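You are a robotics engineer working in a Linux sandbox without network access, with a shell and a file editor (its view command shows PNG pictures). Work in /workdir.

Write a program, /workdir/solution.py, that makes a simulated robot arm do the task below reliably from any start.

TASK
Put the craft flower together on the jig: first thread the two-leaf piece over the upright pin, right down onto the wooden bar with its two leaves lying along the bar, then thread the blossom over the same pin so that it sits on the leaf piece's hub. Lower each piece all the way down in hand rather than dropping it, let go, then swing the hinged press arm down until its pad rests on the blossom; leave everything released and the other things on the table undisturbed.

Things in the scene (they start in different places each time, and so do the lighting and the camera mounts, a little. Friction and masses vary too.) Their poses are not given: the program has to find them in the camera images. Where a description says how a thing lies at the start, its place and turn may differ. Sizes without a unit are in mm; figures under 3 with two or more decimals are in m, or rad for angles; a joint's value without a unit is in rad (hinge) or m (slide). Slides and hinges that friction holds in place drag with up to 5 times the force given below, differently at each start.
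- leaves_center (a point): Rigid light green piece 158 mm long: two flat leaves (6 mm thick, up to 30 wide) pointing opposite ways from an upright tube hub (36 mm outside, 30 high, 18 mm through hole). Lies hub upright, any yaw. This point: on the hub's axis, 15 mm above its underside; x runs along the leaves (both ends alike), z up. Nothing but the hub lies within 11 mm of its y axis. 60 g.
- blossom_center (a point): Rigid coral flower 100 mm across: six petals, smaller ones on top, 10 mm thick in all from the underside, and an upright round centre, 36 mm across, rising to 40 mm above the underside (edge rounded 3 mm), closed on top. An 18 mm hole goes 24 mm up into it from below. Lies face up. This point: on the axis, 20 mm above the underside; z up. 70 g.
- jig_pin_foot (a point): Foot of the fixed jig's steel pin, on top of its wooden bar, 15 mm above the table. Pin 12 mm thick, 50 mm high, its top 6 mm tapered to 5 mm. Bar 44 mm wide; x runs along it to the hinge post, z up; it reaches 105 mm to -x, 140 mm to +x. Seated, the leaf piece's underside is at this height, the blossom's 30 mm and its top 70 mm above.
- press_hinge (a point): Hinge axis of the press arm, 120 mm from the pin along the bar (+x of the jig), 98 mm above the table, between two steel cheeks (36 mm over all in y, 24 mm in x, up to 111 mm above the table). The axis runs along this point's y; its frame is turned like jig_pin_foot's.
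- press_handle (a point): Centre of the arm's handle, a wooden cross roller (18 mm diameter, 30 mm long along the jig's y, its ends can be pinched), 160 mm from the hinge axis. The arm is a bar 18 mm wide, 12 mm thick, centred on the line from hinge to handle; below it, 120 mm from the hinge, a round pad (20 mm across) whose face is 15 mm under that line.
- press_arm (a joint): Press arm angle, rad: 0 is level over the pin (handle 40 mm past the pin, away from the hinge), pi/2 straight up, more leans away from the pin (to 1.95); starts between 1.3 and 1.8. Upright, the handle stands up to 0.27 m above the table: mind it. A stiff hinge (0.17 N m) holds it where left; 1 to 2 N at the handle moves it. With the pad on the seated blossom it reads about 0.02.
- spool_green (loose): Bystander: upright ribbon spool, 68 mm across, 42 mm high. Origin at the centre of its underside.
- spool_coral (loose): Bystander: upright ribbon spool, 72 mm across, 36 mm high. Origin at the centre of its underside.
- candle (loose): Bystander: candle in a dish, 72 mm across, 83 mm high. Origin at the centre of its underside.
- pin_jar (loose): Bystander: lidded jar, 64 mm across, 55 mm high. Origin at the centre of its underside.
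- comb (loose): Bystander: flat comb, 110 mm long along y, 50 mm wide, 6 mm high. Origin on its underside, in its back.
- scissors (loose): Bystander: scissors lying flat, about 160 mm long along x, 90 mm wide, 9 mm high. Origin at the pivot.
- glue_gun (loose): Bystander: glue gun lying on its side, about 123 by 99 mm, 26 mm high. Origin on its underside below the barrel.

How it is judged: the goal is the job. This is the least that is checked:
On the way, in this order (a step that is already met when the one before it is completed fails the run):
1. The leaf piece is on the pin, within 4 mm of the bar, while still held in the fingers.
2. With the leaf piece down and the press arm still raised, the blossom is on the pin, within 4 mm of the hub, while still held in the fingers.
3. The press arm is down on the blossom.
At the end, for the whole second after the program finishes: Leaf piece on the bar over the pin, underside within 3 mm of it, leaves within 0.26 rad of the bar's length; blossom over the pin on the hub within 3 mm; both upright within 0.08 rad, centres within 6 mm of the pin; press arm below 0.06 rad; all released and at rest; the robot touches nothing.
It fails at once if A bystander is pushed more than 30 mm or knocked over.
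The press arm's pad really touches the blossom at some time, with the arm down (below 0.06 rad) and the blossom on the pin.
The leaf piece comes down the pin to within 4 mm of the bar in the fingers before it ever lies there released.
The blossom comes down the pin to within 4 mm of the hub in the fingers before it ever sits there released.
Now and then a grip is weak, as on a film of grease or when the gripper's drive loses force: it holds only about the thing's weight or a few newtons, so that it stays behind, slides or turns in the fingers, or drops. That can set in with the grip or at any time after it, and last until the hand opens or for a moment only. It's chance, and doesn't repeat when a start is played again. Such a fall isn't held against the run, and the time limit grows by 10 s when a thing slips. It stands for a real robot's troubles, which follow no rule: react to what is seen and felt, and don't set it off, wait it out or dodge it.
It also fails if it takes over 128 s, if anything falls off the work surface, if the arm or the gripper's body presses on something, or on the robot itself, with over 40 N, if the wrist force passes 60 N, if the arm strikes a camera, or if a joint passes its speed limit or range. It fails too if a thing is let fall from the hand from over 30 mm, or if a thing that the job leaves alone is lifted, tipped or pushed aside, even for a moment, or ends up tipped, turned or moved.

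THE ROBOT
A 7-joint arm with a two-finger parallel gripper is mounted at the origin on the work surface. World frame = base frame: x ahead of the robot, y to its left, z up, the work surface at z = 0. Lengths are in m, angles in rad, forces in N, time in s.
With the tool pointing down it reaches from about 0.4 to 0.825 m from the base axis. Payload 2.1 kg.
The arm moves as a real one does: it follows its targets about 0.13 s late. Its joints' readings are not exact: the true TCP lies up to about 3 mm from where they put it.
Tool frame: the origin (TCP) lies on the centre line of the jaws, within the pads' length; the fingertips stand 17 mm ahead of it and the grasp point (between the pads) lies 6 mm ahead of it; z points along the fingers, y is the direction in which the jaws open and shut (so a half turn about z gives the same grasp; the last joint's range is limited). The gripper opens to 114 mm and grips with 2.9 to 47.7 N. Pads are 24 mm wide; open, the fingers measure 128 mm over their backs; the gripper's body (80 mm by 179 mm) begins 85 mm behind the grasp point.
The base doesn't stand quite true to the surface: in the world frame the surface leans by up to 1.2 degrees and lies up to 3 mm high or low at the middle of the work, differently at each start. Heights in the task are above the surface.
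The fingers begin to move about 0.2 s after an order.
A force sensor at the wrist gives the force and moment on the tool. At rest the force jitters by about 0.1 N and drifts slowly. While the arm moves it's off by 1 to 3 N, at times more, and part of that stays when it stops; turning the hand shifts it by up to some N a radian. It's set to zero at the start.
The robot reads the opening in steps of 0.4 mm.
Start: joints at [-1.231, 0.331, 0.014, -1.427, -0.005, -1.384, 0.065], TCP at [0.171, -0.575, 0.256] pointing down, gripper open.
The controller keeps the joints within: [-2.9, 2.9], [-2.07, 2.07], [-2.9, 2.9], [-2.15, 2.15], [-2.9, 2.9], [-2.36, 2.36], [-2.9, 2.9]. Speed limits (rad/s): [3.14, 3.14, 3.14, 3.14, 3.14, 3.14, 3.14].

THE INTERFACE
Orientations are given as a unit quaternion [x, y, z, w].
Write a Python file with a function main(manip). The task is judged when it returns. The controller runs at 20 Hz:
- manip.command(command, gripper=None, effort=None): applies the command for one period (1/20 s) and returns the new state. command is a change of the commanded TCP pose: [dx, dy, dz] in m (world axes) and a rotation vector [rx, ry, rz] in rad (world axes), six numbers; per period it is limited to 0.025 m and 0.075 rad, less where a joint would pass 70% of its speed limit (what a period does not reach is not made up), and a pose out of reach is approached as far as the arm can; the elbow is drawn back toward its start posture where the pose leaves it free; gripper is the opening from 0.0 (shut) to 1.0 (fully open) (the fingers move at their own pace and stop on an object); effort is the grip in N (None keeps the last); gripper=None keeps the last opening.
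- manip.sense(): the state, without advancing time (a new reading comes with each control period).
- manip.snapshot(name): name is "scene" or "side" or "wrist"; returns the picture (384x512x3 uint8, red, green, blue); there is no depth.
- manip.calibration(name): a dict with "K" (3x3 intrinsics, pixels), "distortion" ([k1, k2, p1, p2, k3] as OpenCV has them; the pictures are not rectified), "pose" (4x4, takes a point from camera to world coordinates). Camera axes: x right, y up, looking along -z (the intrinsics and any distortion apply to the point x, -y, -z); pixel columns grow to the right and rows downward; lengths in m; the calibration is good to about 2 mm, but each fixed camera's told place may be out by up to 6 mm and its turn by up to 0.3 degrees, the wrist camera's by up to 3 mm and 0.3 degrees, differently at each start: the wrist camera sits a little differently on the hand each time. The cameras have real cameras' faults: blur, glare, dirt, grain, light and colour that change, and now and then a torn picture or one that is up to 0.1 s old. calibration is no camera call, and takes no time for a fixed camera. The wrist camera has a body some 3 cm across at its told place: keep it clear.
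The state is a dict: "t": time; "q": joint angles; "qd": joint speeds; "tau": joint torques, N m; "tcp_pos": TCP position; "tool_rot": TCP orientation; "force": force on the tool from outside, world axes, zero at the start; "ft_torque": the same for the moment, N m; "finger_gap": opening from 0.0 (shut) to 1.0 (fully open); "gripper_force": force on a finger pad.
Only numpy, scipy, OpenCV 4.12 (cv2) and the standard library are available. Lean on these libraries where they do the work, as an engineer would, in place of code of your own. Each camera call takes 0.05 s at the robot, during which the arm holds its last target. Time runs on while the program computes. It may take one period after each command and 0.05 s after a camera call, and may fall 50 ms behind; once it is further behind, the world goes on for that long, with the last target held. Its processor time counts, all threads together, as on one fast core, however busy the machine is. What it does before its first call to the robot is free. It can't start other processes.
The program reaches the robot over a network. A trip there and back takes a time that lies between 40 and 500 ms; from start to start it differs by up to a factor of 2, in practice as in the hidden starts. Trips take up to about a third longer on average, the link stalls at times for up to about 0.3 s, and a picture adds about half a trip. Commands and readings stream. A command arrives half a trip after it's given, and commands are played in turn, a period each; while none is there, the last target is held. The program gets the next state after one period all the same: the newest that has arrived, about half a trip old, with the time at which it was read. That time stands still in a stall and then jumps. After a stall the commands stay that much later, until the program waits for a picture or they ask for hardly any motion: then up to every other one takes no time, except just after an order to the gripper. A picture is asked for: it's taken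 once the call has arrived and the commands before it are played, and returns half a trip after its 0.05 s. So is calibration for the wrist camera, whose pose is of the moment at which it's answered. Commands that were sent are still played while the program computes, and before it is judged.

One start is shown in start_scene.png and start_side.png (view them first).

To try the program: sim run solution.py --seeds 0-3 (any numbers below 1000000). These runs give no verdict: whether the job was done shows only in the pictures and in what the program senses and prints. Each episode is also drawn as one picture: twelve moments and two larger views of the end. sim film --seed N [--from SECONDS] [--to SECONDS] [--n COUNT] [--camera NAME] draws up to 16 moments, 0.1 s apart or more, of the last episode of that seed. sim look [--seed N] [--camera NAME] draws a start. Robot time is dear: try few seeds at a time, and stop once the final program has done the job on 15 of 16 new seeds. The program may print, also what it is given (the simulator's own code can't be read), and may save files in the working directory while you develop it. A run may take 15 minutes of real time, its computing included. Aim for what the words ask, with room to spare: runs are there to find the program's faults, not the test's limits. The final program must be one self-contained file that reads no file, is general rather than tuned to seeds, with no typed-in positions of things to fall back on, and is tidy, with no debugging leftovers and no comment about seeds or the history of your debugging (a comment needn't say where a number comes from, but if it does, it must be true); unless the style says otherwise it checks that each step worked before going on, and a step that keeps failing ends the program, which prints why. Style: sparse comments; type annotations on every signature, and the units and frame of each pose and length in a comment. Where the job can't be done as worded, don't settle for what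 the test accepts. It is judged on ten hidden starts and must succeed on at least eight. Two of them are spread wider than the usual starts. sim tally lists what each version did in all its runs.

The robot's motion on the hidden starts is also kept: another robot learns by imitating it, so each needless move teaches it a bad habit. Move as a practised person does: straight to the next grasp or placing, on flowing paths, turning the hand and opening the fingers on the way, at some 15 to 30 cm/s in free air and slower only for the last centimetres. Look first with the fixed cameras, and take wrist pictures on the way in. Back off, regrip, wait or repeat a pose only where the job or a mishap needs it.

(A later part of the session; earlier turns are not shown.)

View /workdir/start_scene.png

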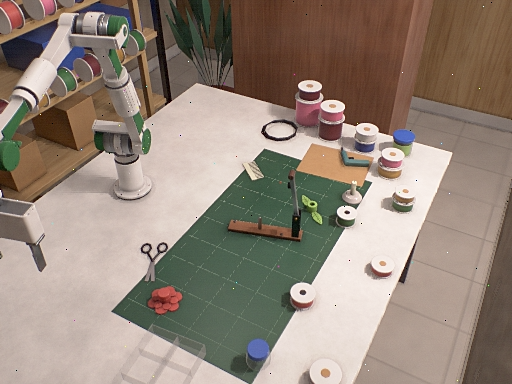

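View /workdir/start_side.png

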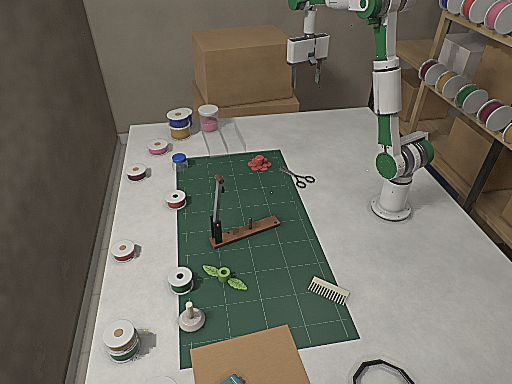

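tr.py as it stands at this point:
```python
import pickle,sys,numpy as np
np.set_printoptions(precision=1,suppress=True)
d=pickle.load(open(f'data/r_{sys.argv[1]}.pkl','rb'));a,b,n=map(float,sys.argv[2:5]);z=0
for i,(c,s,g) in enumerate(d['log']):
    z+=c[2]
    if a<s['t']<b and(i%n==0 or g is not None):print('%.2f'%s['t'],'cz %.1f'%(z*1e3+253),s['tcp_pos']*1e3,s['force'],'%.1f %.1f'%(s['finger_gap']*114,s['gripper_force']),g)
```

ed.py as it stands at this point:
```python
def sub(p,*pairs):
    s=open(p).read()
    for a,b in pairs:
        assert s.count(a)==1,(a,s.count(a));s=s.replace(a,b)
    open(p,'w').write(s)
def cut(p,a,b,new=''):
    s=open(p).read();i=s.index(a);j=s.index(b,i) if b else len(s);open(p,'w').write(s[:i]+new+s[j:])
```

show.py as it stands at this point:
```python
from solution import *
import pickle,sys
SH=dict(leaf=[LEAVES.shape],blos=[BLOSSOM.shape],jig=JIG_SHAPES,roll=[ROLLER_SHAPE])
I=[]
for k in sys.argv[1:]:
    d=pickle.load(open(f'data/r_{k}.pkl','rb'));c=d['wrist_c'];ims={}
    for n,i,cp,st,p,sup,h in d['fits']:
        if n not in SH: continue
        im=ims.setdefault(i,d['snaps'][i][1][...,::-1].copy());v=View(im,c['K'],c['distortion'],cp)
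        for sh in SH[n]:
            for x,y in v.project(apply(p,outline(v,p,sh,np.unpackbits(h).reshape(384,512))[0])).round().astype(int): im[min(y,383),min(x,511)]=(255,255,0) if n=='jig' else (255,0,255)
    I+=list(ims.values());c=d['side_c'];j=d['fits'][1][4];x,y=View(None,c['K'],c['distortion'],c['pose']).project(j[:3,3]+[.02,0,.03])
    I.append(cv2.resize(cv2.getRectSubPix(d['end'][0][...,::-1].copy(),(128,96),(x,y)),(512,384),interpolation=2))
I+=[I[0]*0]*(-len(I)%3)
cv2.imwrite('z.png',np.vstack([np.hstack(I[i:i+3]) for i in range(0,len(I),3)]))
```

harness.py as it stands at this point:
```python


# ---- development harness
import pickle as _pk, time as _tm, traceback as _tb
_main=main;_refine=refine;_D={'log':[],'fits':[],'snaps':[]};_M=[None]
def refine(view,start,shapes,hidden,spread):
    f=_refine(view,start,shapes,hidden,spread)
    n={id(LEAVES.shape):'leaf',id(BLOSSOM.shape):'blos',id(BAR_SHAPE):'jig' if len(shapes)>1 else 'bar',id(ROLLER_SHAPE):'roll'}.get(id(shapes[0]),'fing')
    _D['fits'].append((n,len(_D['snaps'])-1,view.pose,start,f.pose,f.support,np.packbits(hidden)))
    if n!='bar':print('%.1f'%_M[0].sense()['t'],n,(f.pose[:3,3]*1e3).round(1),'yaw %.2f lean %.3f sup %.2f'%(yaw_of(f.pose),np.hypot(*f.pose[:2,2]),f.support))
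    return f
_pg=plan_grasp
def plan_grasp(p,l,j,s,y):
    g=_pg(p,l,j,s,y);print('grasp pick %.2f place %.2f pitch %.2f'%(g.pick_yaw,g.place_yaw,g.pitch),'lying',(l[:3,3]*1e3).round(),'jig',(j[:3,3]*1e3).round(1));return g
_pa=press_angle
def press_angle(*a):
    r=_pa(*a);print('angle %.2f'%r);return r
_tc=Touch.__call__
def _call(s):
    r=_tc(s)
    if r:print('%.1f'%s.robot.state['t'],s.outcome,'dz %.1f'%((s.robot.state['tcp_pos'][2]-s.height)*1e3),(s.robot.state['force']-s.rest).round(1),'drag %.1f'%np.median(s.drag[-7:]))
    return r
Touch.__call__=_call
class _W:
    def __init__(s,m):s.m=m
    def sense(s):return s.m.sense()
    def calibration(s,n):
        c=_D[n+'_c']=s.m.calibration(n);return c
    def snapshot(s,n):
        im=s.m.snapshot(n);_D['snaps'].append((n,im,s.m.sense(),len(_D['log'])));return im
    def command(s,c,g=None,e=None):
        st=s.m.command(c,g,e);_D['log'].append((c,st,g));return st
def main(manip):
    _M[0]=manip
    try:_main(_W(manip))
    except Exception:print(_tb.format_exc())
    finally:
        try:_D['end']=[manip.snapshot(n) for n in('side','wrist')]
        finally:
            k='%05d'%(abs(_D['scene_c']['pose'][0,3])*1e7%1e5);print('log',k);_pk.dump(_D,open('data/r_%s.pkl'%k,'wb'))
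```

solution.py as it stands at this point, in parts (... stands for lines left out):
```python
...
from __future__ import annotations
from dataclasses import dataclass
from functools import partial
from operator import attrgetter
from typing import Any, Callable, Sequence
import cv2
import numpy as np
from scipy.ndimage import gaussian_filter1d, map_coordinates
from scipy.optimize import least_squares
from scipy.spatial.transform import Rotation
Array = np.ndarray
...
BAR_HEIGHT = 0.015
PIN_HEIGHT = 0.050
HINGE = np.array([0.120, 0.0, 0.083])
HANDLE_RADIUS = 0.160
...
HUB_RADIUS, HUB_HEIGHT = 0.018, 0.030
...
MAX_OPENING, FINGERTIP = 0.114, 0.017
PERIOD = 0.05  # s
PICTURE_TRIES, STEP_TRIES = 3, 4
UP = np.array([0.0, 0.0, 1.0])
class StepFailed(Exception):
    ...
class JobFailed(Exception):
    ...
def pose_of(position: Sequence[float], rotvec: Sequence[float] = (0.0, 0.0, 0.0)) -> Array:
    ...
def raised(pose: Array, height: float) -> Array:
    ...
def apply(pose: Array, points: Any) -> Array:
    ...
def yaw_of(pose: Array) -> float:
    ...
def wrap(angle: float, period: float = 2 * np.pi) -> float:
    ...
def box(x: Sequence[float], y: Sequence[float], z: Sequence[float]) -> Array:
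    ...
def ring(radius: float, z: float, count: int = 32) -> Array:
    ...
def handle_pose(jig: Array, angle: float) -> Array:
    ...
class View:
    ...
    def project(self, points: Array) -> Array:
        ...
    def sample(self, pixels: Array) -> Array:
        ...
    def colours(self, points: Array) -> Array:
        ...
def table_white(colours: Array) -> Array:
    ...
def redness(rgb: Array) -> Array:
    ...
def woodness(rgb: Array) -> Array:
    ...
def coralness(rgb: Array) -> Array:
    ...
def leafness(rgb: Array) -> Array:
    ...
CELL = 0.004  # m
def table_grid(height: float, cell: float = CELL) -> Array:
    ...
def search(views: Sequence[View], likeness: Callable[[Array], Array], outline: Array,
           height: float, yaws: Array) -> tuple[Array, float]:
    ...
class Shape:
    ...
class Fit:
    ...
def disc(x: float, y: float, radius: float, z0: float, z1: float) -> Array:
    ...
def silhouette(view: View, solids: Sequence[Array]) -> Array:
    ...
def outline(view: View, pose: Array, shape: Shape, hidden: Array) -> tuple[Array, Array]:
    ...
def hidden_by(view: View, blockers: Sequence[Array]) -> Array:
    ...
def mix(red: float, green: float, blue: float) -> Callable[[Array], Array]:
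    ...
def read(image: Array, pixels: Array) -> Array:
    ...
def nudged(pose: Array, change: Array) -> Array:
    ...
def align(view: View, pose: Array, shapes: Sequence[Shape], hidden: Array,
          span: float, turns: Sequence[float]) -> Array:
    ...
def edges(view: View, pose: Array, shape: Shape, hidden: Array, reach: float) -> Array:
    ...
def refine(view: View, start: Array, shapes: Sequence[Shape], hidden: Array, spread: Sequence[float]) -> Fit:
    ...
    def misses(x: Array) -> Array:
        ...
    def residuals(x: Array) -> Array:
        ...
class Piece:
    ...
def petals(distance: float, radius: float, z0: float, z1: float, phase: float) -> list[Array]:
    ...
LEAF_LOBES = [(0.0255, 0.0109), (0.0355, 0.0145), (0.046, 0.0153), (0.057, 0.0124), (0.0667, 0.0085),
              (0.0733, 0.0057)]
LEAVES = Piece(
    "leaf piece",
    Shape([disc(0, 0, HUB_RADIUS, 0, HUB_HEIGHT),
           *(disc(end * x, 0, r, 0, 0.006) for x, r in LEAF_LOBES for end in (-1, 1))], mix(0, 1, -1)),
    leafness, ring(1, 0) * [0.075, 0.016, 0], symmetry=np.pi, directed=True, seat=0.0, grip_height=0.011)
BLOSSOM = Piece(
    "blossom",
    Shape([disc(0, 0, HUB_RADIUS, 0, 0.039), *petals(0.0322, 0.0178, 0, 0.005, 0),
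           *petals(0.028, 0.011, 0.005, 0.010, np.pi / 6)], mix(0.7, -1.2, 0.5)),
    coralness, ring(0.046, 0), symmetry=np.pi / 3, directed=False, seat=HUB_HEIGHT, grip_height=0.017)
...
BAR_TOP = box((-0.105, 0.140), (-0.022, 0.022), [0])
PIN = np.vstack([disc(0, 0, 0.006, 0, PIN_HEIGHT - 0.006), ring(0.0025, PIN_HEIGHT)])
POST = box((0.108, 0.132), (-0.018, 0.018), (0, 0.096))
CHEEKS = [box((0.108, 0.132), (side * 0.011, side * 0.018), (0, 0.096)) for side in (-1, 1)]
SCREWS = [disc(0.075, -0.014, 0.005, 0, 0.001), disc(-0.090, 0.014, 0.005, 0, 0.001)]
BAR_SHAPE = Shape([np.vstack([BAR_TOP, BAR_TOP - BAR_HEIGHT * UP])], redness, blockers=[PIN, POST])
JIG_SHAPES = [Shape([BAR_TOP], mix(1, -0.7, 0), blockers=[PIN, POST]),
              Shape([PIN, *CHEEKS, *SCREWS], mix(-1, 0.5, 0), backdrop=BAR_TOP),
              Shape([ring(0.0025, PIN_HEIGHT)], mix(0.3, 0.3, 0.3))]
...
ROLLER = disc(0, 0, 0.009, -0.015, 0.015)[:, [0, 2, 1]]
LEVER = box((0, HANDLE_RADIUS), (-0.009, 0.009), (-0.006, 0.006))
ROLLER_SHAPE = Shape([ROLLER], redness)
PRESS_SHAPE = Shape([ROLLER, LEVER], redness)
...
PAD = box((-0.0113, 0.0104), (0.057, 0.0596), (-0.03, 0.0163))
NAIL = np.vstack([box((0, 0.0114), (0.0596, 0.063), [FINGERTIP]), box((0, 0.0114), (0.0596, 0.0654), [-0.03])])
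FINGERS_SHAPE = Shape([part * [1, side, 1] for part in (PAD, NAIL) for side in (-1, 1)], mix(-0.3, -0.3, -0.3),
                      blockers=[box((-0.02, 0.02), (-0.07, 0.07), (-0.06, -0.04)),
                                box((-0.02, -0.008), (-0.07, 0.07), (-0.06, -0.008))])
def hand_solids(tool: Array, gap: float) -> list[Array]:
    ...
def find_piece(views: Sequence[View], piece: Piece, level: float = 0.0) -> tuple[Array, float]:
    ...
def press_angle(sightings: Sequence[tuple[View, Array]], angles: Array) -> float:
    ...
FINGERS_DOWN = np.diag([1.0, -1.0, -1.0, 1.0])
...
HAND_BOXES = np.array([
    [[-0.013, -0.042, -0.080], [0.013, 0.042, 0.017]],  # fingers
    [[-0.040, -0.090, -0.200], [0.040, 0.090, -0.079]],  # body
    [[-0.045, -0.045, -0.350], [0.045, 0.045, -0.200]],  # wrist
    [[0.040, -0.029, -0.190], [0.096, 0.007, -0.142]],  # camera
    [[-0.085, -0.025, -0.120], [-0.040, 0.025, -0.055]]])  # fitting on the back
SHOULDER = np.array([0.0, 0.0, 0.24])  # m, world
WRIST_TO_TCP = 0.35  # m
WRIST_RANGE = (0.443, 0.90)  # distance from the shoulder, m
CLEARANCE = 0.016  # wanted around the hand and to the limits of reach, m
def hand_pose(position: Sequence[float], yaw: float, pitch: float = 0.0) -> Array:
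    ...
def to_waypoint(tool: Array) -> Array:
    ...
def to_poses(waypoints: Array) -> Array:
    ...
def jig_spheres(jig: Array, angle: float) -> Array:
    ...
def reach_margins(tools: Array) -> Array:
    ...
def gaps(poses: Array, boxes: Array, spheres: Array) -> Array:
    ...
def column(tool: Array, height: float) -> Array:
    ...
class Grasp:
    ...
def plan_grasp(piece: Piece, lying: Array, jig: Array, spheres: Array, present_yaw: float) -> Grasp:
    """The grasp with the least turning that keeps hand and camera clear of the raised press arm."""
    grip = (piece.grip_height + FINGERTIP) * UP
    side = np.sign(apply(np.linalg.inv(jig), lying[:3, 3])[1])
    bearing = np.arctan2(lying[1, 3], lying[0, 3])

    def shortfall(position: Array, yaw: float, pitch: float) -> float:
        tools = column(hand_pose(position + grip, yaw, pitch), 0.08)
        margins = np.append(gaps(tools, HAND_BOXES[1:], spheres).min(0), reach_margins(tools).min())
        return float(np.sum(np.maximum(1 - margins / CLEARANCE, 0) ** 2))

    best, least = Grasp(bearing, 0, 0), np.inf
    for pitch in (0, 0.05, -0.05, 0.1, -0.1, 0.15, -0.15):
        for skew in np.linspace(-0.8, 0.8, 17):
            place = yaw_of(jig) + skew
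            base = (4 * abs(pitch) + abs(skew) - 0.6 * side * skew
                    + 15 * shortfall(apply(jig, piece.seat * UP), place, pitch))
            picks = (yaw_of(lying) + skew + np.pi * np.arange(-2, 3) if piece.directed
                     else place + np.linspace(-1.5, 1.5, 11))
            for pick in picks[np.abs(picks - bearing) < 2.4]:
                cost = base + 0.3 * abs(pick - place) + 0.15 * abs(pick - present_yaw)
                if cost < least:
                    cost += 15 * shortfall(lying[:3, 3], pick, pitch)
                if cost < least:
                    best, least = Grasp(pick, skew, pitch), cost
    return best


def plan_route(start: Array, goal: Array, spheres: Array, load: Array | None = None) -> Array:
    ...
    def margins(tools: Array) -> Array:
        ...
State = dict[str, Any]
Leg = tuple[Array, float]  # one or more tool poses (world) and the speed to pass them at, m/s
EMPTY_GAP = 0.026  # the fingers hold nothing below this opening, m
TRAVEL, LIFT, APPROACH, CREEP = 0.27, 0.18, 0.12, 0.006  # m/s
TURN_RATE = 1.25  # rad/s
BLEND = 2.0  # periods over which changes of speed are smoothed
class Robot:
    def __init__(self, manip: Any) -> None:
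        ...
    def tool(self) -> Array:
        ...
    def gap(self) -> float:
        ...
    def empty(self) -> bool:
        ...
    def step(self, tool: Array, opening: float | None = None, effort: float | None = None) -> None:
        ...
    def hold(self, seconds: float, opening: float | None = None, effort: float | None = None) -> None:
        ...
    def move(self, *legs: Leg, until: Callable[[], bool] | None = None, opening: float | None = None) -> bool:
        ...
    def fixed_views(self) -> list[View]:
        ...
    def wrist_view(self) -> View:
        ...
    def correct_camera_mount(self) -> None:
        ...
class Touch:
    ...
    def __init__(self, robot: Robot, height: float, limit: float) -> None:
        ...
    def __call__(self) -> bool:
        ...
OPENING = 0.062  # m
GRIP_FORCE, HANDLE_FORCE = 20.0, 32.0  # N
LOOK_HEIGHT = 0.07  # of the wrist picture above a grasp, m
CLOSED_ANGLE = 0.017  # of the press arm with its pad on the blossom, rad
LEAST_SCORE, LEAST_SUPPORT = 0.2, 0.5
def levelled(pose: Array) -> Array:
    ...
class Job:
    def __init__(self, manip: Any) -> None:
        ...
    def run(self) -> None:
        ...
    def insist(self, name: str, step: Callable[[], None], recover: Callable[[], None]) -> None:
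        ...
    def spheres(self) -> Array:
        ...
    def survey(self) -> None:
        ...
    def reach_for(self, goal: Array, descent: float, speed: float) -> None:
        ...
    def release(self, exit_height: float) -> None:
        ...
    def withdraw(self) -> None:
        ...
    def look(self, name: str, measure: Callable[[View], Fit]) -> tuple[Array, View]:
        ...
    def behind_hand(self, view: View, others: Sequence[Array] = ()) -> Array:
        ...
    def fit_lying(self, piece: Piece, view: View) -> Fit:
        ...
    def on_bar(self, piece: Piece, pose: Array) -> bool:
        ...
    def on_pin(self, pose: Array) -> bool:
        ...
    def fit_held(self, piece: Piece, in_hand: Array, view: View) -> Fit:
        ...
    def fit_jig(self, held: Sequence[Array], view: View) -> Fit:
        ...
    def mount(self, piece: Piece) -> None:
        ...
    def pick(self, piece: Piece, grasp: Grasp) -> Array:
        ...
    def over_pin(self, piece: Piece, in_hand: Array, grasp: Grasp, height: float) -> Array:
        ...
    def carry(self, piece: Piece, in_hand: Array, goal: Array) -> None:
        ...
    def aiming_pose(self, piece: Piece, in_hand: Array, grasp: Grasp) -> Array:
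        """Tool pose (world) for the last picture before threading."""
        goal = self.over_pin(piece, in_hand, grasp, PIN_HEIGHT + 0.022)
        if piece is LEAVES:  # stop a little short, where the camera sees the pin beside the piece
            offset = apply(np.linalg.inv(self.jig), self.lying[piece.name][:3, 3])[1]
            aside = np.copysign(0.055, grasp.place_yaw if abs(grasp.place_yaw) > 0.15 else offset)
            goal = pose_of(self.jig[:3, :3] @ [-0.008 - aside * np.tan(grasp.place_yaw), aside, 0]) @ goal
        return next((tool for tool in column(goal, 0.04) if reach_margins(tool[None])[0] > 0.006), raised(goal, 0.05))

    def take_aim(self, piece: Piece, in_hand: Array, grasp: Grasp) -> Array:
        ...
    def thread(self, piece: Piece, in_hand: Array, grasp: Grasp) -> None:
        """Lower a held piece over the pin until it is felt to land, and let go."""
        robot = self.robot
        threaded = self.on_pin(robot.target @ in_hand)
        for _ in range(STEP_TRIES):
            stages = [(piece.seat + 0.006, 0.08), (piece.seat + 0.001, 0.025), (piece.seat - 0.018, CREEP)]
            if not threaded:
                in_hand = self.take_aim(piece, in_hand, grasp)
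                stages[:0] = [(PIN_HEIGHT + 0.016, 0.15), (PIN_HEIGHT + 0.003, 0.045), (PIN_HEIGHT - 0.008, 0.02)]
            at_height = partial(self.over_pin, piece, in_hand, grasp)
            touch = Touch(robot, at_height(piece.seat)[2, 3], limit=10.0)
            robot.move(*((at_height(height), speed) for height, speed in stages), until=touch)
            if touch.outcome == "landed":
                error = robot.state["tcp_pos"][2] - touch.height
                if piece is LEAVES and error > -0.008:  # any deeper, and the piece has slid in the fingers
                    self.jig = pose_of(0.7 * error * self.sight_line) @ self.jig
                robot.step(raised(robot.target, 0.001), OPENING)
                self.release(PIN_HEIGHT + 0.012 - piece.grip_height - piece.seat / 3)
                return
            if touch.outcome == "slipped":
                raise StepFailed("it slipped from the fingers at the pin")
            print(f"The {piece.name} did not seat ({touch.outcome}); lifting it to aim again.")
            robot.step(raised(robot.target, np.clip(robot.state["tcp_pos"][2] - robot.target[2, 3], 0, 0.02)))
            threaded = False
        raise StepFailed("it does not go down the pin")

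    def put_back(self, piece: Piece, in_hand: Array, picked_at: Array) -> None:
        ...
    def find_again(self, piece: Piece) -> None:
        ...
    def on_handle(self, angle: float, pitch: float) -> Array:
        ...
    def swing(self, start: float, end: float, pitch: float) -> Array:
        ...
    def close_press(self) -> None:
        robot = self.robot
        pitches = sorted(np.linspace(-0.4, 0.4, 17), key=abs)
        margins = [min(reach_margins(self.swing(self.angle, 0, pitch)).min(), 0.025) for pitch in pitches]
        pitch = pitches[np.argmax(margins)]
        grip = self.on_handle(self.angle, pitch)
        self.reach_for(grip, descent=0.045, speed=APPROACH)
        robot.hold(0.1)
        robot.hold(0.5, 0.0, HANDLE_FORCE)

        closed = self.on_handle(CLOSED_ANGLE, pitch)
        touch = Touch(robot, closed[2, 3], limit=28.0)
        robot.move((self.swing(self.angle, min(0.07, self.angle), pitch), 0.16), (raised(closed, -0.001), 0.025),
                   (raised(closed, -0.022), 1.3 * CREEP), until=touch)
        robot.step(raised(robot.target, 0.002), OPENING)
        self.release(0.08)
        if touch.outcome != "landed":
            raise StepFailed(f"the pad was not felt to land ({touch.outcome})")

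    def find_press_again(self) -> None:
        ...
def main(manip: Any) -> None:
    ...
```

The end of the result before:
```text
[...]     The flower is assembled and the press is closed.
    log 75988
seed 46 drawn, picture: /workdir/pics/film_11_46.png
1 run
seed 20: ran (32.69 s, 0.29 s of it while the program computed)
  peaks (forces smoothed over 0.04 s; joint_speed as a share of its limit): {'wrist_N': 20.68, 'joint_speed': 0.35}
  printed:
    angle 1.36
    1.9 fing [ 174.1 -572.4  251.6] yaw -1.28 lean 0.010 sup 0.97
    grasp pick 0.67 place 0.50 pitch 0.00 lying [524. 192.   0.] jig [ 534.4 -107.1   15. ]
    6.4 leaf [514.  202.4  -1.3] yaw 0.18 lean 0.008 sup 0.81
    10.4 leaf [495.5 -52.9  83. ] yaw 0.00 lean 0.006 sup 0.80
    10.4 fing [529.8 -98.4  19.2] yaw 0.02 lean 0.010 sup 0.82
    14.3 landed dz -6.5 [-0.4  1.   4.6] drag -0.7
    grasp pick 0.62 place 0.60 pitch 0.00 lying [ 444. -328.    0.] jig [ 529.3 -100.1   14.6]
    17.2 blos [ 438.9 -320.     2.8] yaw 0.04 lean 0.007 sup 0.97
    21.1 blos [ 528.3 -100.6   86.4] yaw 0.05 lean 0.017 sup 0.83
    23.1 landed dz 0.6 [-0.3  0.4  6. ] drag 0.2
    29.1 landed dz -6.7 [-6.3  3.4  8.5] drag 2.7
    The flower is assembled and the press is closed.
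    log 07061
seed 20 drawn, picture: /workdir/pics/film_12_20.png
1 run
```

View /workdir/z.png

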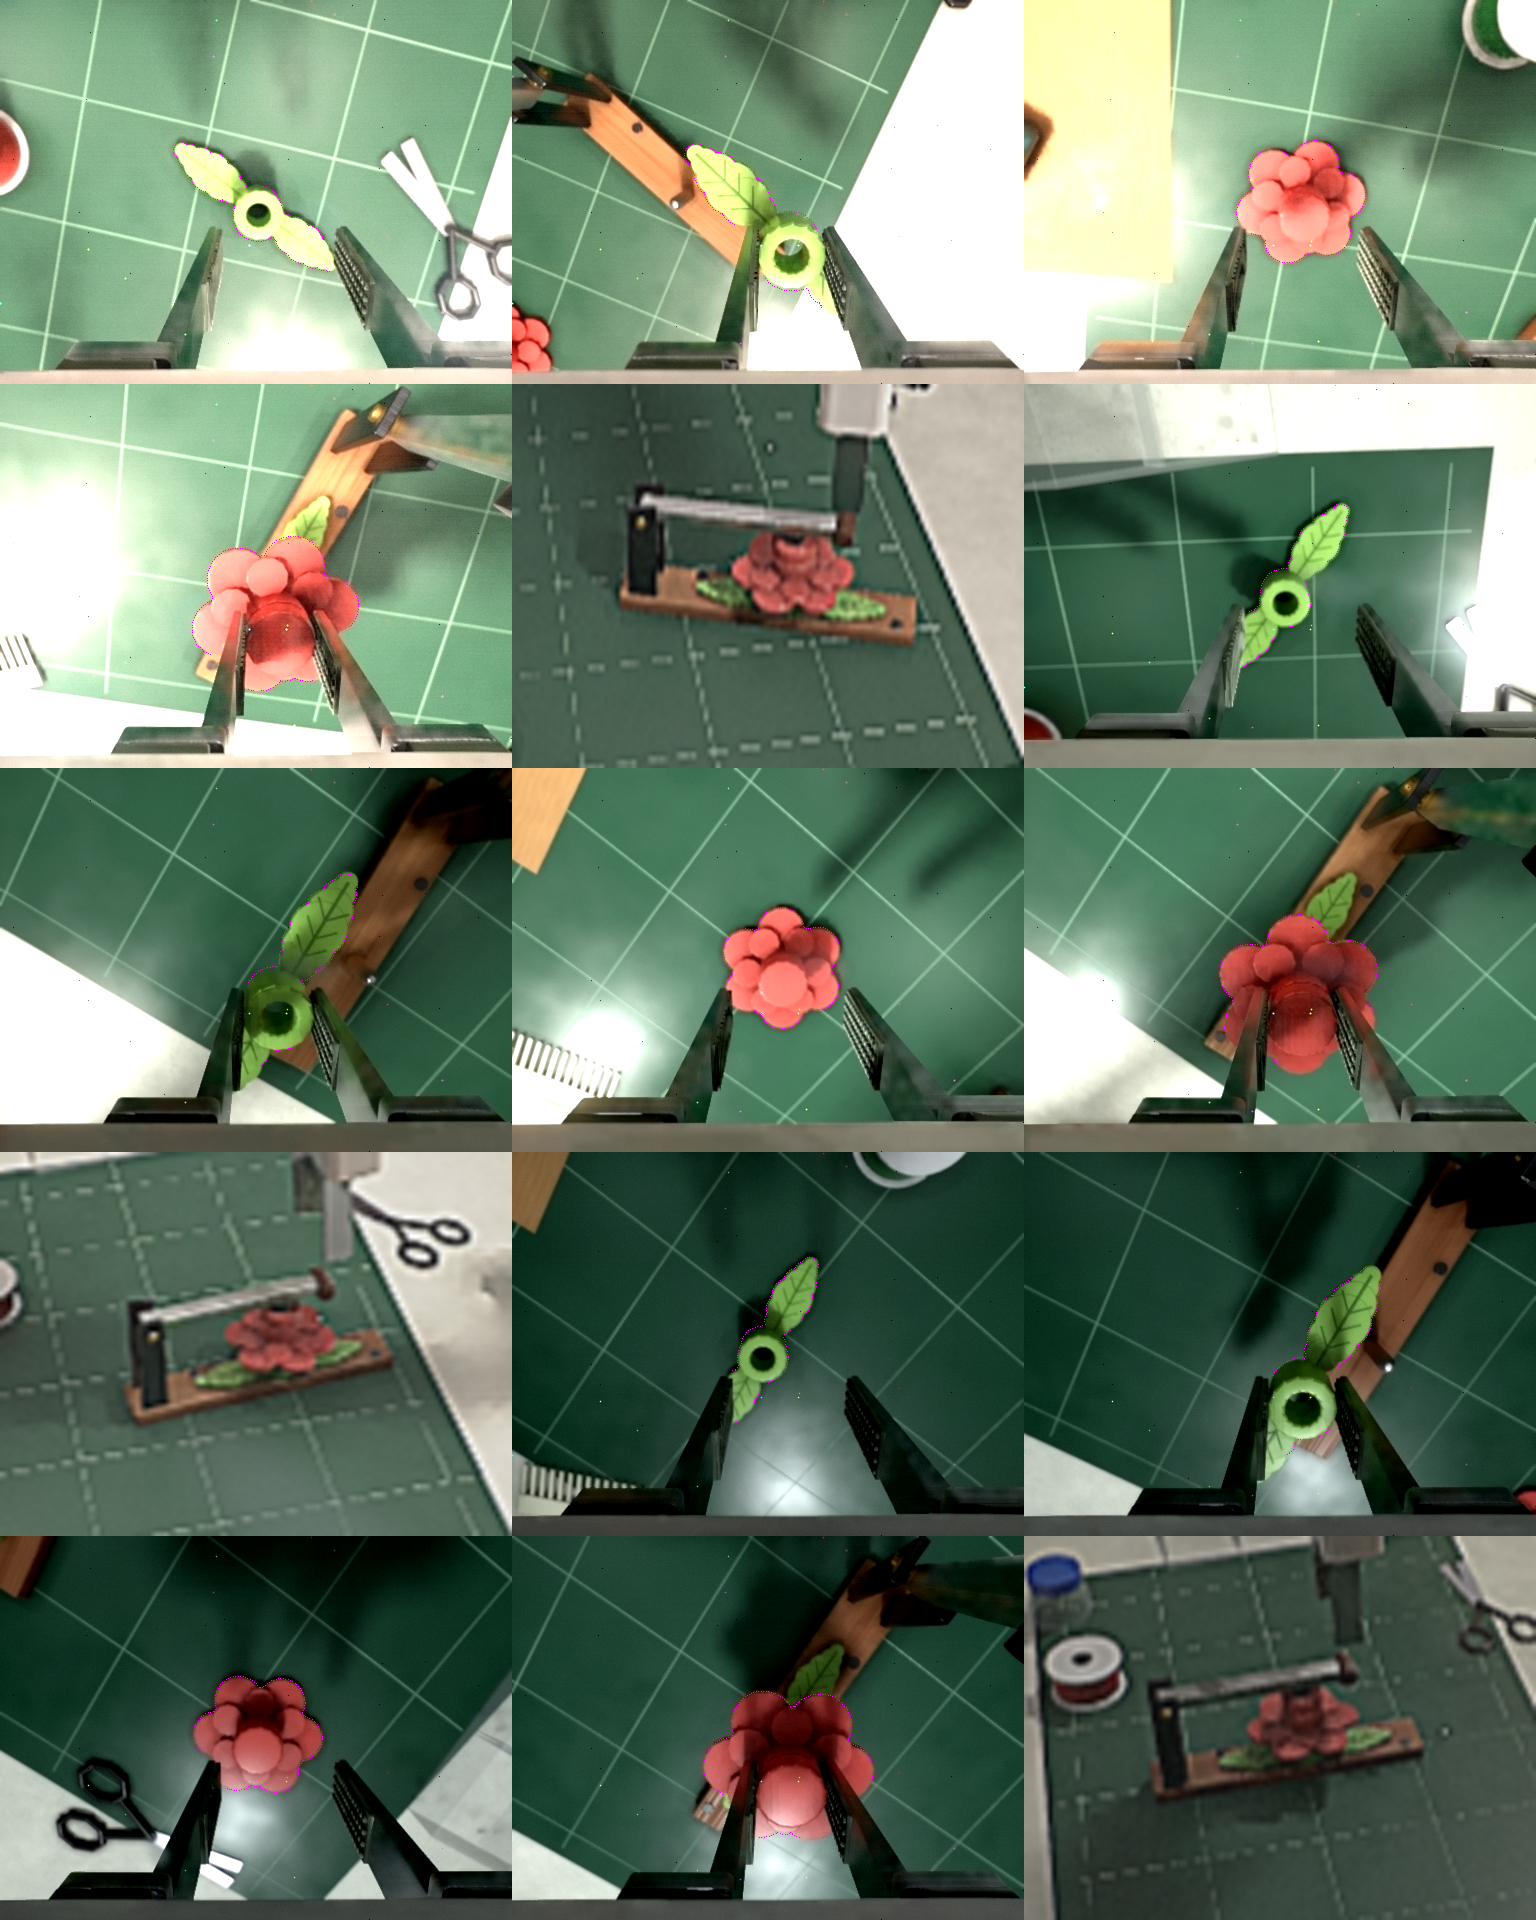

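```bash
cd /workdir; python3 tr.py 29110 11.7 13 2; python3 - <<'E'
from ed import *
sub('src/f_job.py',('aside = np.copysign(0.055,','aside = np.copysign(0.07,'),('-0.008 - aside * np.tan','-0.008 - 0.8 * aside * np.tan'),
('[(piece.seat + 0.006, 0.08), (piece.seat + 0.001, 0.025), (piece.seat - 0.018, CREEP)]','[(piece.seat + 0.007, 0.08), (piece.seat + 0.001, 0.014), (piece.seat - 0.018, CREEP)]'),('raised(robot.target, 0.001)','raised(robot.target, 0.002)'),
('(raised(closed, -0.001), 0.025)','(raised(closed, -0.003), 0.022)'))
sub('src/e_plan.py',('np.linspace(-0.8, 0.8, 17)','np.linspace(-0.7, 0.7, 15)'))
sub('harness.py',("id(BAR_SHAPE):'jig' if len(shapes)>1 else 'bar'","id(BAR_SHAPE):'bar',id(JIG_SHAPES[0]):'jig'"),
("        st=s.m.command","""        if g==0.0:s.n+=1;s.k=0
        s.k+=1
        if s.n in INJECT:
            if s.k==INJECT[s.n]:g=.4;print('INJECT')
            if s.k==INJECT[s.n]+5 and g is None:g=1e-4
        st=s.m.command"""),("s.m=m","s.m=m;s.n=s.k=0"),("class _W","INJECT={}\nclass _W"))
E
cat src/*.py > solution.py; cat solution.py harness.py > dev.py; OPENBLAS_NUM_THREADS=1 python3 t8.py | sed -n '1,18p;29,40p'
cp dev.py slip.py; echo "INJECT={1:42,3:98,5:32}" >> slip.py; sim run slip.py --seeds 8 | tee out.txt;  python3 show.py $(awk '/^ *log /{print $2}' out.txt)
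```

View /workdir/z.png

```text
11.71 cz 45.0 [447.1  67.5  67.2] [ 0.4 -2.  -0.3] 34.6 20.0 None
11.78 cz 44.0 [447.2  67.6  61.7] [ 1.  -2.5 -0.5] 34.6 20.0 None
11.89 cz 43.3 [447.3  67.7  55.1] [ 1.  -3.  -1.3] 34.6 20.0 None
12.00 cz 42.7 [447.3  67.9  50.8] [ 1.3 -3.4 -1.1] 34.6 20.0 None
12.10 cz 42.1 [447.4  67.9  49.2] [ 1.4 -2.7  6.9] 34.6 20.0 None
12.21 cz 42.8 [447.4  67.9  49.1] [ 0.9 -2.1 14. ] 34.6 20.0 0.543859649122807
12.24 cz 42.8 [447.4  67.9  49.1] [ 0.7 -2.  14.7] 34.6 20.0 0.543859649122807
12.30 cz 42.8 [447.4  67.9  49.1] [-0.3 -1.9 16.6] 34.6 20.0 None
12.41 cz 42.8 [447.3  67.9  49. ] [-1.7 -1.8 20.2] 34.6 20.0 None
12.51 cz 42.8 [447.4  67.9  49. ] [-2.5 -1.6 22.8] 34.6 20.0 None
12.56 cz 43.1 [447.4  67.9  49.1] [-2.2 -1.8 21.2] 34.6 20.0 0.543859649122807
12.59 cz 43.9 [447.4  67.9  49.1] [-2.  -1.8 20.4] 34.6 20.0 None
12.69 cz 49.4 [447.1  70.5  47.2] [-0.1 -2.9 -0.8] 36.2 0.0 None
12.80 cz 61.8 [444.3  76.3  44.9] [-0.6  0.3 -0.4] 48.3 0.0 None
12.90 cz 77.6 [445.5  73.1  44.7] [-0.4 -0.  -0.7] 59.4 0.0 None
12.97 cz 90.9 [445.4  71.9  44.8] [ 0.2 -0.3 -0.1] 61.6 0.0 None
i ang r gap cam reach t tg extra G
[[  0.     1.3    0.4    3.01   6.51  -0.85   0.01   0.01   0.02  -0.7   -0.1   -0.7   -0.05]
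 [ 19.95   1.32   0.42  13.47  13.85   8.68   0.01   0.01   0.02  -0.7   -0.05  -0.7    0.  ]
 [ 99.75   1.42   0.46  15.41  15.87  17.04   0.02   0.02   0.02   0.     0.     0.     0.  ]
 [199.5    1.53   0.52  17.05  17.3   35.88   0.03   0.02   0.05   0.2    0.     0.     0.  ]
 [299.25   1.68   0.57  19.24  19.76  62.3    0.04   0.02   0.07   0.5    0.     0.5    0.  ]
 [379.05   1.78   0.61  27.55  28.56  94.45   0.12   0.03   0.19   0.6    0.05   0.6    0.05]
 [399.     1.8    0.63  31.41  31.41 118.07   0.21   0.05   0.44   0.6    0.1    0.6    0.1 ]]
[[264.     1.39   0.4    3.01   9.28  12.02   0.12   0.02   0.43   0.4   -0.1    0.5   -0.05]
 [  5.     1.35   0.41   6.51   6.51  10.81   0.13   0.02   0.17   0.4   -0.05   0.5    0.  ]
 [ 82.     1.35   0.4    6.58   6.58  -0.52   0.1    0.02   0.19   0.4   -0.05   0.5   -0.05]
 [ 70.     1.34   0.49   7.02   7.02  11.27   0.11   0.02   0.14  -0.7    0.1    0.5    0.  ]
 [293.     1.36   0.41   7.56   7.56   6.25   0.09   0.02   0.19   0.4   -0.05   0.5   -0.05]]
[[  5.     1.35   0.41   6.51   6.51  10.81   0.13   0.02   0.17   0.4   -0.05   0.5    0.  ]
 [ 82.     1.35   0.4    6.58   6.58  -0.52   0.1    0.02   0.19   0.4   -0.05   0.5   -0.05]
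 [ 70.     1.34   0.49   7.02   7.02  11.27   0.11   0.02   0.14  -0.7    0.1    0.5    0.  ]
 [293.     1.36   0.41   7.56   7.56   6.25   0.09   0.02   0.19   0.4   -0.05   0.5   -0.05]
 [264.     1.39   0.4    3.01   9.28  12.02   0.12   0.02   0.43   0.4   -0.1    0.5   -0.05]]
1 [0.   0.01 0.01 0.03 0.27]
4 [0.   0.   0.01 0.03 0.29]
6 [0.01 0.05 0.12 0.28 0.44]
9 [0.01 0.03 0.06 0.13 0.43]
11 [0.04 0.05 0.06 0.08 0.08]
seed 8: ran (45.19 s, 0.7 s of it while the program computed)
  peaks (forces smoothed over 0.04 s; joint_speed as a share of its limit): {'wrist_N': 26.99, 'joint_speed': 0.95}
  printed:
    angle 1.44
    2.0 fing [ 172.8 -571.8  251.2] yaw -1.28 lean 0.010 sup 0.94
    grasp pick -1.25 place 0.50 pitch 0.00 lying [440. 384.   0.] jig [491.2 108.3  15. ]
    7.3 leaf [438.8 404.8  -5.4] yaw 1.25 lean 0.009 sup 0.79
    INJECT
    Trouble mounting the leaf piece: it slipped from the fingers. Trying again.
    grasp pick -0.02 place 0.50 pitch 0.00 lying [460. 216.   0.] jig [491.2 108.3  15. ]
    15.9 leaf [447.7 230.2  -3.2] yaw -0.46 lean 0.008 sup 0.87
    19.6 leaf [440.4 169.7  86.7] yaw 0.19 lean 0.003 sup 0.15
    19.6 leaf [441.  169.8  84. ] yaw -0.09 lean 0.027 sup 0.71
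    19.6 leaf [441.1 168.3  80.7] yaw -0.07 lean 0.035 sup 0.66
    19.7 leaf [441.8 165.7  75.3] yaw -0.06 lean 0.042 sup 0.54
    19.8 leaf [442.4 167.9  84.3] yaw -0.10 lean 0.147 sup 0.51
    19.8 leaf [441.6 166.9  76. ] yaw -0.03 lean 0.171 sup 0.61
    19.8 jig [486.2 120.   13.9] yaw 0.21 lean 0.004 sup 0.78
    24.2 landed dz -8.8 [0.4 0.5 6. ] drag 0.5
    grasp pick -0.49 place -0.70 pitch 0.00 lying [ 472. -364.    0.] jig [486.2 120.   13.9]
    28.1 blos [ 467.6 -353.4   -0.8] yaw 0.96 lean 0.004 sup 0.95
    32.9 blos [486.5 119.5  86.4] yaw 0.96 lean 0.007 sup 0.95
    INJECT
    35.4 landed dz -1.3 [0.1 0.5 6.7] drag 0.2
    41.4 landed dz -6.0 [-6.8 -1.6  8.8] drag 3.7
    The flower is assembled and the press is closed.
    log 36085
seed 8 drawn, picture: /workdir/pics/film_13_8.png
1 run
```

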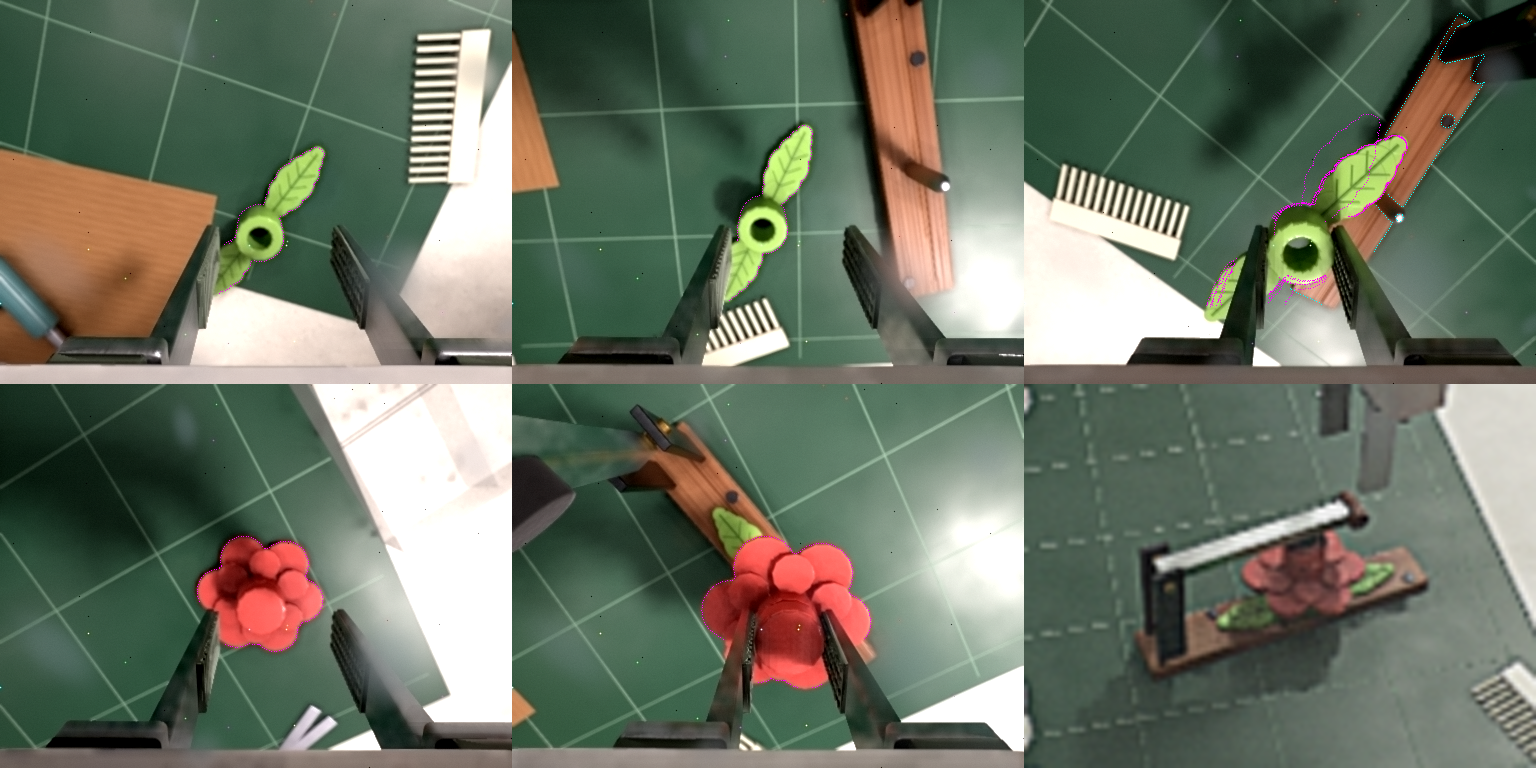

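```bash
cd /workdir; python3 - <<'E'
import pickle,numpy as np
np.set_printoptions(precision=2,suppress=True,linewidth=200)
L=pickle.load(open('data/r_36085.pkl','rb'))['log'];qd=np.array([x[1]['qd'] for x in L]);i=abs(qd).max(1).argmax()
for c,s,g in L[i-22:i+10:2]:print('%.2f'%s['t'],np.array(c)*20,s['q'],s['qd'],s['tcp_pos'])
E
python3 tr.py 36085 16.5 19.6 3; python3 tr.py 36085 21 25.4 3; sim film --seed 8 --from 16.6 --to 19.6 --n 12 --camera wrist; sim tally
```

```text
17.60 [0.   0.   0.07 0.   0.   0.  ] [ 0.57  0.37 -0.02 -1.95  0.01 -0.82  0.5 ] [ 0.02  0.01 -0.02 -0.    0.01  0.   -0.01] [0.45 0.23 0.02]
17.60 [0.   0.   0.14 0.   0.   0.  ] [ 0.57  0.37 -0.02 -1.95  0.01 -0.82  0.5 ] [ 0.02  0.01 -0.02 -0.    0.01  0.   -0.01] [0.45 0.23 0.02]
17.81 [-0.   -0.01  0.17  0.    0.    0.08] [ 0.57  0.37 -0.02 -1.95  0.01 -0.82  0.5 ] [ 0.01  0.   -0.02  0.    0.01  0.   -0.01] [0.45 0.23 0.02]
17.89 [-0.   -0.04  0.15  0.    0.    0.39] [ 0.57  0.37 -0.02 -1.95  0.01 -0.82  0.5 ] [ 0.01 -0.   -0.01 -0.    0.   -0.02 -0.  ] [0.45 0.23 0.02]
18.00 [-0.01 -0.08  0.11  0.    0.    0.87] [ 0.57  0.37 -0.03 -1.95  0.01 -0.82  0.5 ] [ 0.01 -0.01 -0.01  0.    0.01 -0.09 -0.  ] [0.45 0.23 0.02]
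18.11 [-0.01 -0.11  0.08  0.    0.    1.18] [ 0.57  0.37 -0.03 -1.94  0.01 -0.84  0.5 ] [ 0.02 -0.15 -0.02  0.08  0.   -0.26 -0.  ] [0.44 0.23 0.03]
18.19 [-0.02 -0.12  0.07  0.    0.    1.25] [ 0.57  0.35 -0.03 -1.94  0.01 -0.87  0.5 ] [ 0.01 -0.22 -0.02  0.12 -0.   -0.29 -0.03] [0.44 0.23 0.04]
18.31 [-0.02 -0.11  0.06  0.    0.    1.22] [ 0.57  0.32 -0.03 -1.92  0.01 -0.9   0.48] [-0.01 -0.25  0.01  0.12  0.   -0.27 -0.18] [0.45 0.23 0.06]
18.40 [-0.01 -0.09  0.04  0.    0.    0.99] [ 0.57  0.3  -0.03 -1.91  0.01 -0.93  0.45] [-0.1  -0.25  0.01  0.05 -0.03 -0.29 -0.6 ] [0.45 0.23 0.07]
18.48 [-0.01 -0.05  0.    0.    0.    0.52] [ 0.56  0.28 -0.03 -1.91  0.01 -0.95  0.38] [-0.17 -0.24  0.06 -0.   -0.02 -0.24 -0.98] [0.45 0.22 0.08]
18.60 [-0.   -0.01 -0.01  0.    0.    0.13] [ 0.53  0.25 -0.02 -1.91  0.01 -0.97  0.25] [-0.23 -0.23  0.07 -0.05 -0.03 -0.1  -1.3 ] [0.45 0.21 0.1 ]
18.71 [-0.   -0.   -0.01  0.    0.    0.  ] [ 0.51  0.23 -0.01 -1.92  0.   -0.99  0.1 ] [-0.25 -0.21  0.04 -0.08  0.08 -0.13 -1.83] [0.45 0.2  0.11]
18.79 [ 0.  0. -0.  0.  0.  0.] [ 0.49  0.21 -0.01 -1.93  0.   -1.   -0.02] [-0.21 -0.18  0.03 -0.08 -0.03 -0.12 -1.22] [0.44 0.19 0.11]
18.90 [0. 0. 0. 0. 0. 0.] [ 0.47  0.2  -0.01 -1.94  0.   -1.01 -0.15] [-0.17 -0.11  0.01 -0.06 -0.01 -0.11 -1.06] [0.44 0.18 0.12]
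18.99 [0. 0. 0. 0. 0. 0.] [ 0.46  0.19 -0.01 -1.94  0.   -1.01 -0.22] [-0.06 -0.04 -0.03 -0.04 -0.   -0.   -0.56] [0.44 0.17 0.12]
19.94 [ 0.01 -0.01 -0.    0.    0.    0.06] [ 0.46  0.19 -0.02 -1.95  0.   -1.01 -0.26] [-0.  0.  0. -0. -0. -0.  0.] [0.44 0.17 0.12]
16.65 cz 31.1 [458.1 219.2  85.6] [ 1.9  0.2 -1.5] 62.0 0.0 None
16.78 cz 23.1 [452.2 224.3  68.5] [2.3 1.3 1.7] 62.0 0.0 None
16.96 cz 22.1 [447.5 230.3  46.1] [2.6 2.  1. ] 62.0 0.0 None
16.99 cz 22.1 [447.2 230.5  42.3] [ 2.7  0.4 -0.2] 62.0 0.0 0.0
17.09 cz 22.1 [446.8 230.8  32.8] [1.7 1.3 1.1] 62.0 0.0 None
17.26 cz 22.1 [446.8 230.9  25.6] [2.1 0.9 0.1] 62.0 0.0 None
17.41 cz 22.1 [447.2 230.4  24.8] [2.5 0.6 0.1] 62.0 0.0 None
17.54 cz 25.2 [447.1 230.1  24.7] [ 2.   0.5 -0.1] 55.6 0.0 None
17.60 cz 41.2 [447.  230.   24.7] [ 1.9  0.5 -0.1] 48.3 0.0 None
17.85 cz 66.1 [446.9 229.8  24.6] [ 2.2  0.8 -0.3] 36.5 20.0 None
18.00 cz 85.9 [445.5 229.   24.7] [ 2.1  0.7 -1. ] 36.5 20.0 None
18.15 cz 98.7 [443.6 227.8  35.4] [ 2.3  0.2 -1.4] 36.5 20.0 None
18.31 cz 108.6 [446.6 229.3  60.3] [ 3.1 -0.9 -0.3] 36.5 20.0 None
18.46 cz 114.0 [445.9 222.8  82. ] [ 1.3 -0.7 -0.6] 36.5 20.0 None
18.60 cz 113.4 [445.9 210.6  97.8] [ 3.4  1.8 -0. ] 36.5 20.0 None
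18.76 cz 112.4 [444.2 192.8 109.6] [ 3.9 -0.8 -1.3] 34.6 9.6 None
18.90 cz 112.4 [441.2 177.4 116.2] [ 2.9  1.1 -1.1] 34.6 9.6 None
21.09 cz 89.0 [481.9 118.5 101.9] [ 2.2  1.9 -1.1] 34.6 9.6 None
21.24 cz 85.5 [484.6 119.1  98.4] [ 3.   1.7 -0.7] 34.6 9.6 None
21.38 cz 78.5 [485.7 118.6  95.5] [ 2.4  1.6 -1. ] 34.6 9.6 None
21.52 cz 67.4 [485.1 118.5  92.1] [ 2.5  1.4 -0.8] 34.6 9.6 None
21.70 cz 56.1 [484.6 118.6  87.1] [ 1.9  1.8 -0.7] 34.6 9.6 None
21.85 cz 49.0 [484.4 118.8  79. ] [ 2.1  2.1 -0.5] 34.6 9.6 None
22.00 cz 46.1 [484.2 118.8  67.8] [ 2.9  2.1 -0.7] 34.6 9.6 None
22.14 cz 44.1 [484.  118.7  57.8] [ 2.9  1.6 -1.4] 34.6 9.6 None
22.29 cz 42.7 [484.1 118.7  51.4] [ 2.4  1.2 -0.8] 34.6 9.6 None
22.45 cz 41.8 [484.3 118.7  48.4] [ 3.   2.1 -0.9] 34.6 9.6 None
22.59 cz 40.9 [484.3 118.7  46.6] [ 2.9  1.9 -1. ] 34.6 9.6 None
22.73 cz 40.0 [484.2 118.7  45.3] [ 2.4  1.5 -0.7] 34.6 9.6 None
22.89 cz 39.1 [484.3 118.7  44.3] [ 2.5  1.5 -0.8] 34.6 9.6 None
23.04 cz 38.2 [484.2 118.7  43.3] [ 2.4  1.7 -1. ] 34.6 9.6 None
23.19 cz 37.3 [484.2 118.6  42.4] [ 2.5  1.8 -0.5] 34.6 9.6 None
23.35 cz 36.4 [484.2 118.6  41.8] [2.6 1.7 0.6] 34.6 9.6 None
23.50 cz 35.5 [484.2 118.6  40.8] [3.  1.8 1. ] 34.6 9.6 None
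23.62 cz 34.6 [484.2 118.6  40. ] [2.4 1.5 0.7] 34.6 9.6 None
23.80 cz 33.7 [484.2 118.5  38.8] [3.  1.8 0.9] 34.6 9.6 None
23.95 cz 32.8 [484.2 118.6  37.9] [2.6 1.4 1.1] 34.6 9.6 None
24.07 cz 31.9 [484.2 118.6  37.1] [2.7 1.2 0.7] 34.6 9.6 None
24.25 cz 31.0 [484.2 118.5  36.7] [3.  1.8 4.8] 34.6 10.1 None
24.29 cz 33.0 [484.2 118.5  36.6] [3.2 1.8 6.1] 34.6 10.1 0.543859649122807
24.35 cz 33.0 [484.2 118.5  36.6] [3.  1.9 7.4] 34.6 10.1 0.543859649122807
24.38 cz 33.0 [484.2 118.5  36.5] [2.9 1.8 8.2] 34.6 10.1 None
24.53 cz 33.0 [484.2 118.5  36.4] [ 2.2  1.7 12.3] 34.6 10.3 None
24.64 cz 33.2 [484.2 118.5  36.3] [ 2.1  1.5 13.4] 34.6 10.0 0.543859649122807
24.68 cz 34.1 [484.2 118.5  36.3] [ 2.5  1.5 12.8] 34.6 9.8 None
24.81 cz 45.0 [485.2 117.9  36.4] [ 2.9  1.3 11.6] 37.7 5.9 None
24.98 cz 68.0 [489.9 112.8  37.1] [7.3 0.3 5.5] 58.6 2.8 None
25.15 cz 87.9 [485.2 113.3  37.1] [ 4.   0.1 -1. ] 62.0 0.0 None
25.29 cz 99.8 [478.9 119.3  47.2] [ 3.5  1.6 -0.2] 62.0 0.0 None
picture: /workdir/pics/part_0_8.png
version 1, grab.py: 2 runs, on seeds 0-1; peak wrist force 0 N, highest fall 0 mm, largest shift of a thing to be left alone 0 mm
version 2, explore.py: 2 runs, on seeds 1-2; peak wrist force 21 N, highest fall 0 mm, largest shift of a thing to be left alone 0 mm
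version 3, dev.py: 1 runs, on seeds 2; peak wrist force 18 N, highest fall 0 mm, largest shift of a thing to be left alone 0 mm
version 4, dev.py: 4 runs, on seeds 4-7; peak wrist force 21 N, highest fall 0 mm, largest shift of a thing to be left alone 0 mm
version 5, dev.py: 3 runs, on seeds 0,20,46; peak wrist force 32 N, highest fall 0 mm, largest shift of a thing to be left alone 0 mm
version 6, slip.py: 1 runs, on seeds 8; peak wrist force 27 N, highest fall 78 mm, largest shift of a thing to be left alone 0 mm
The program as it stands hasn't run.
```

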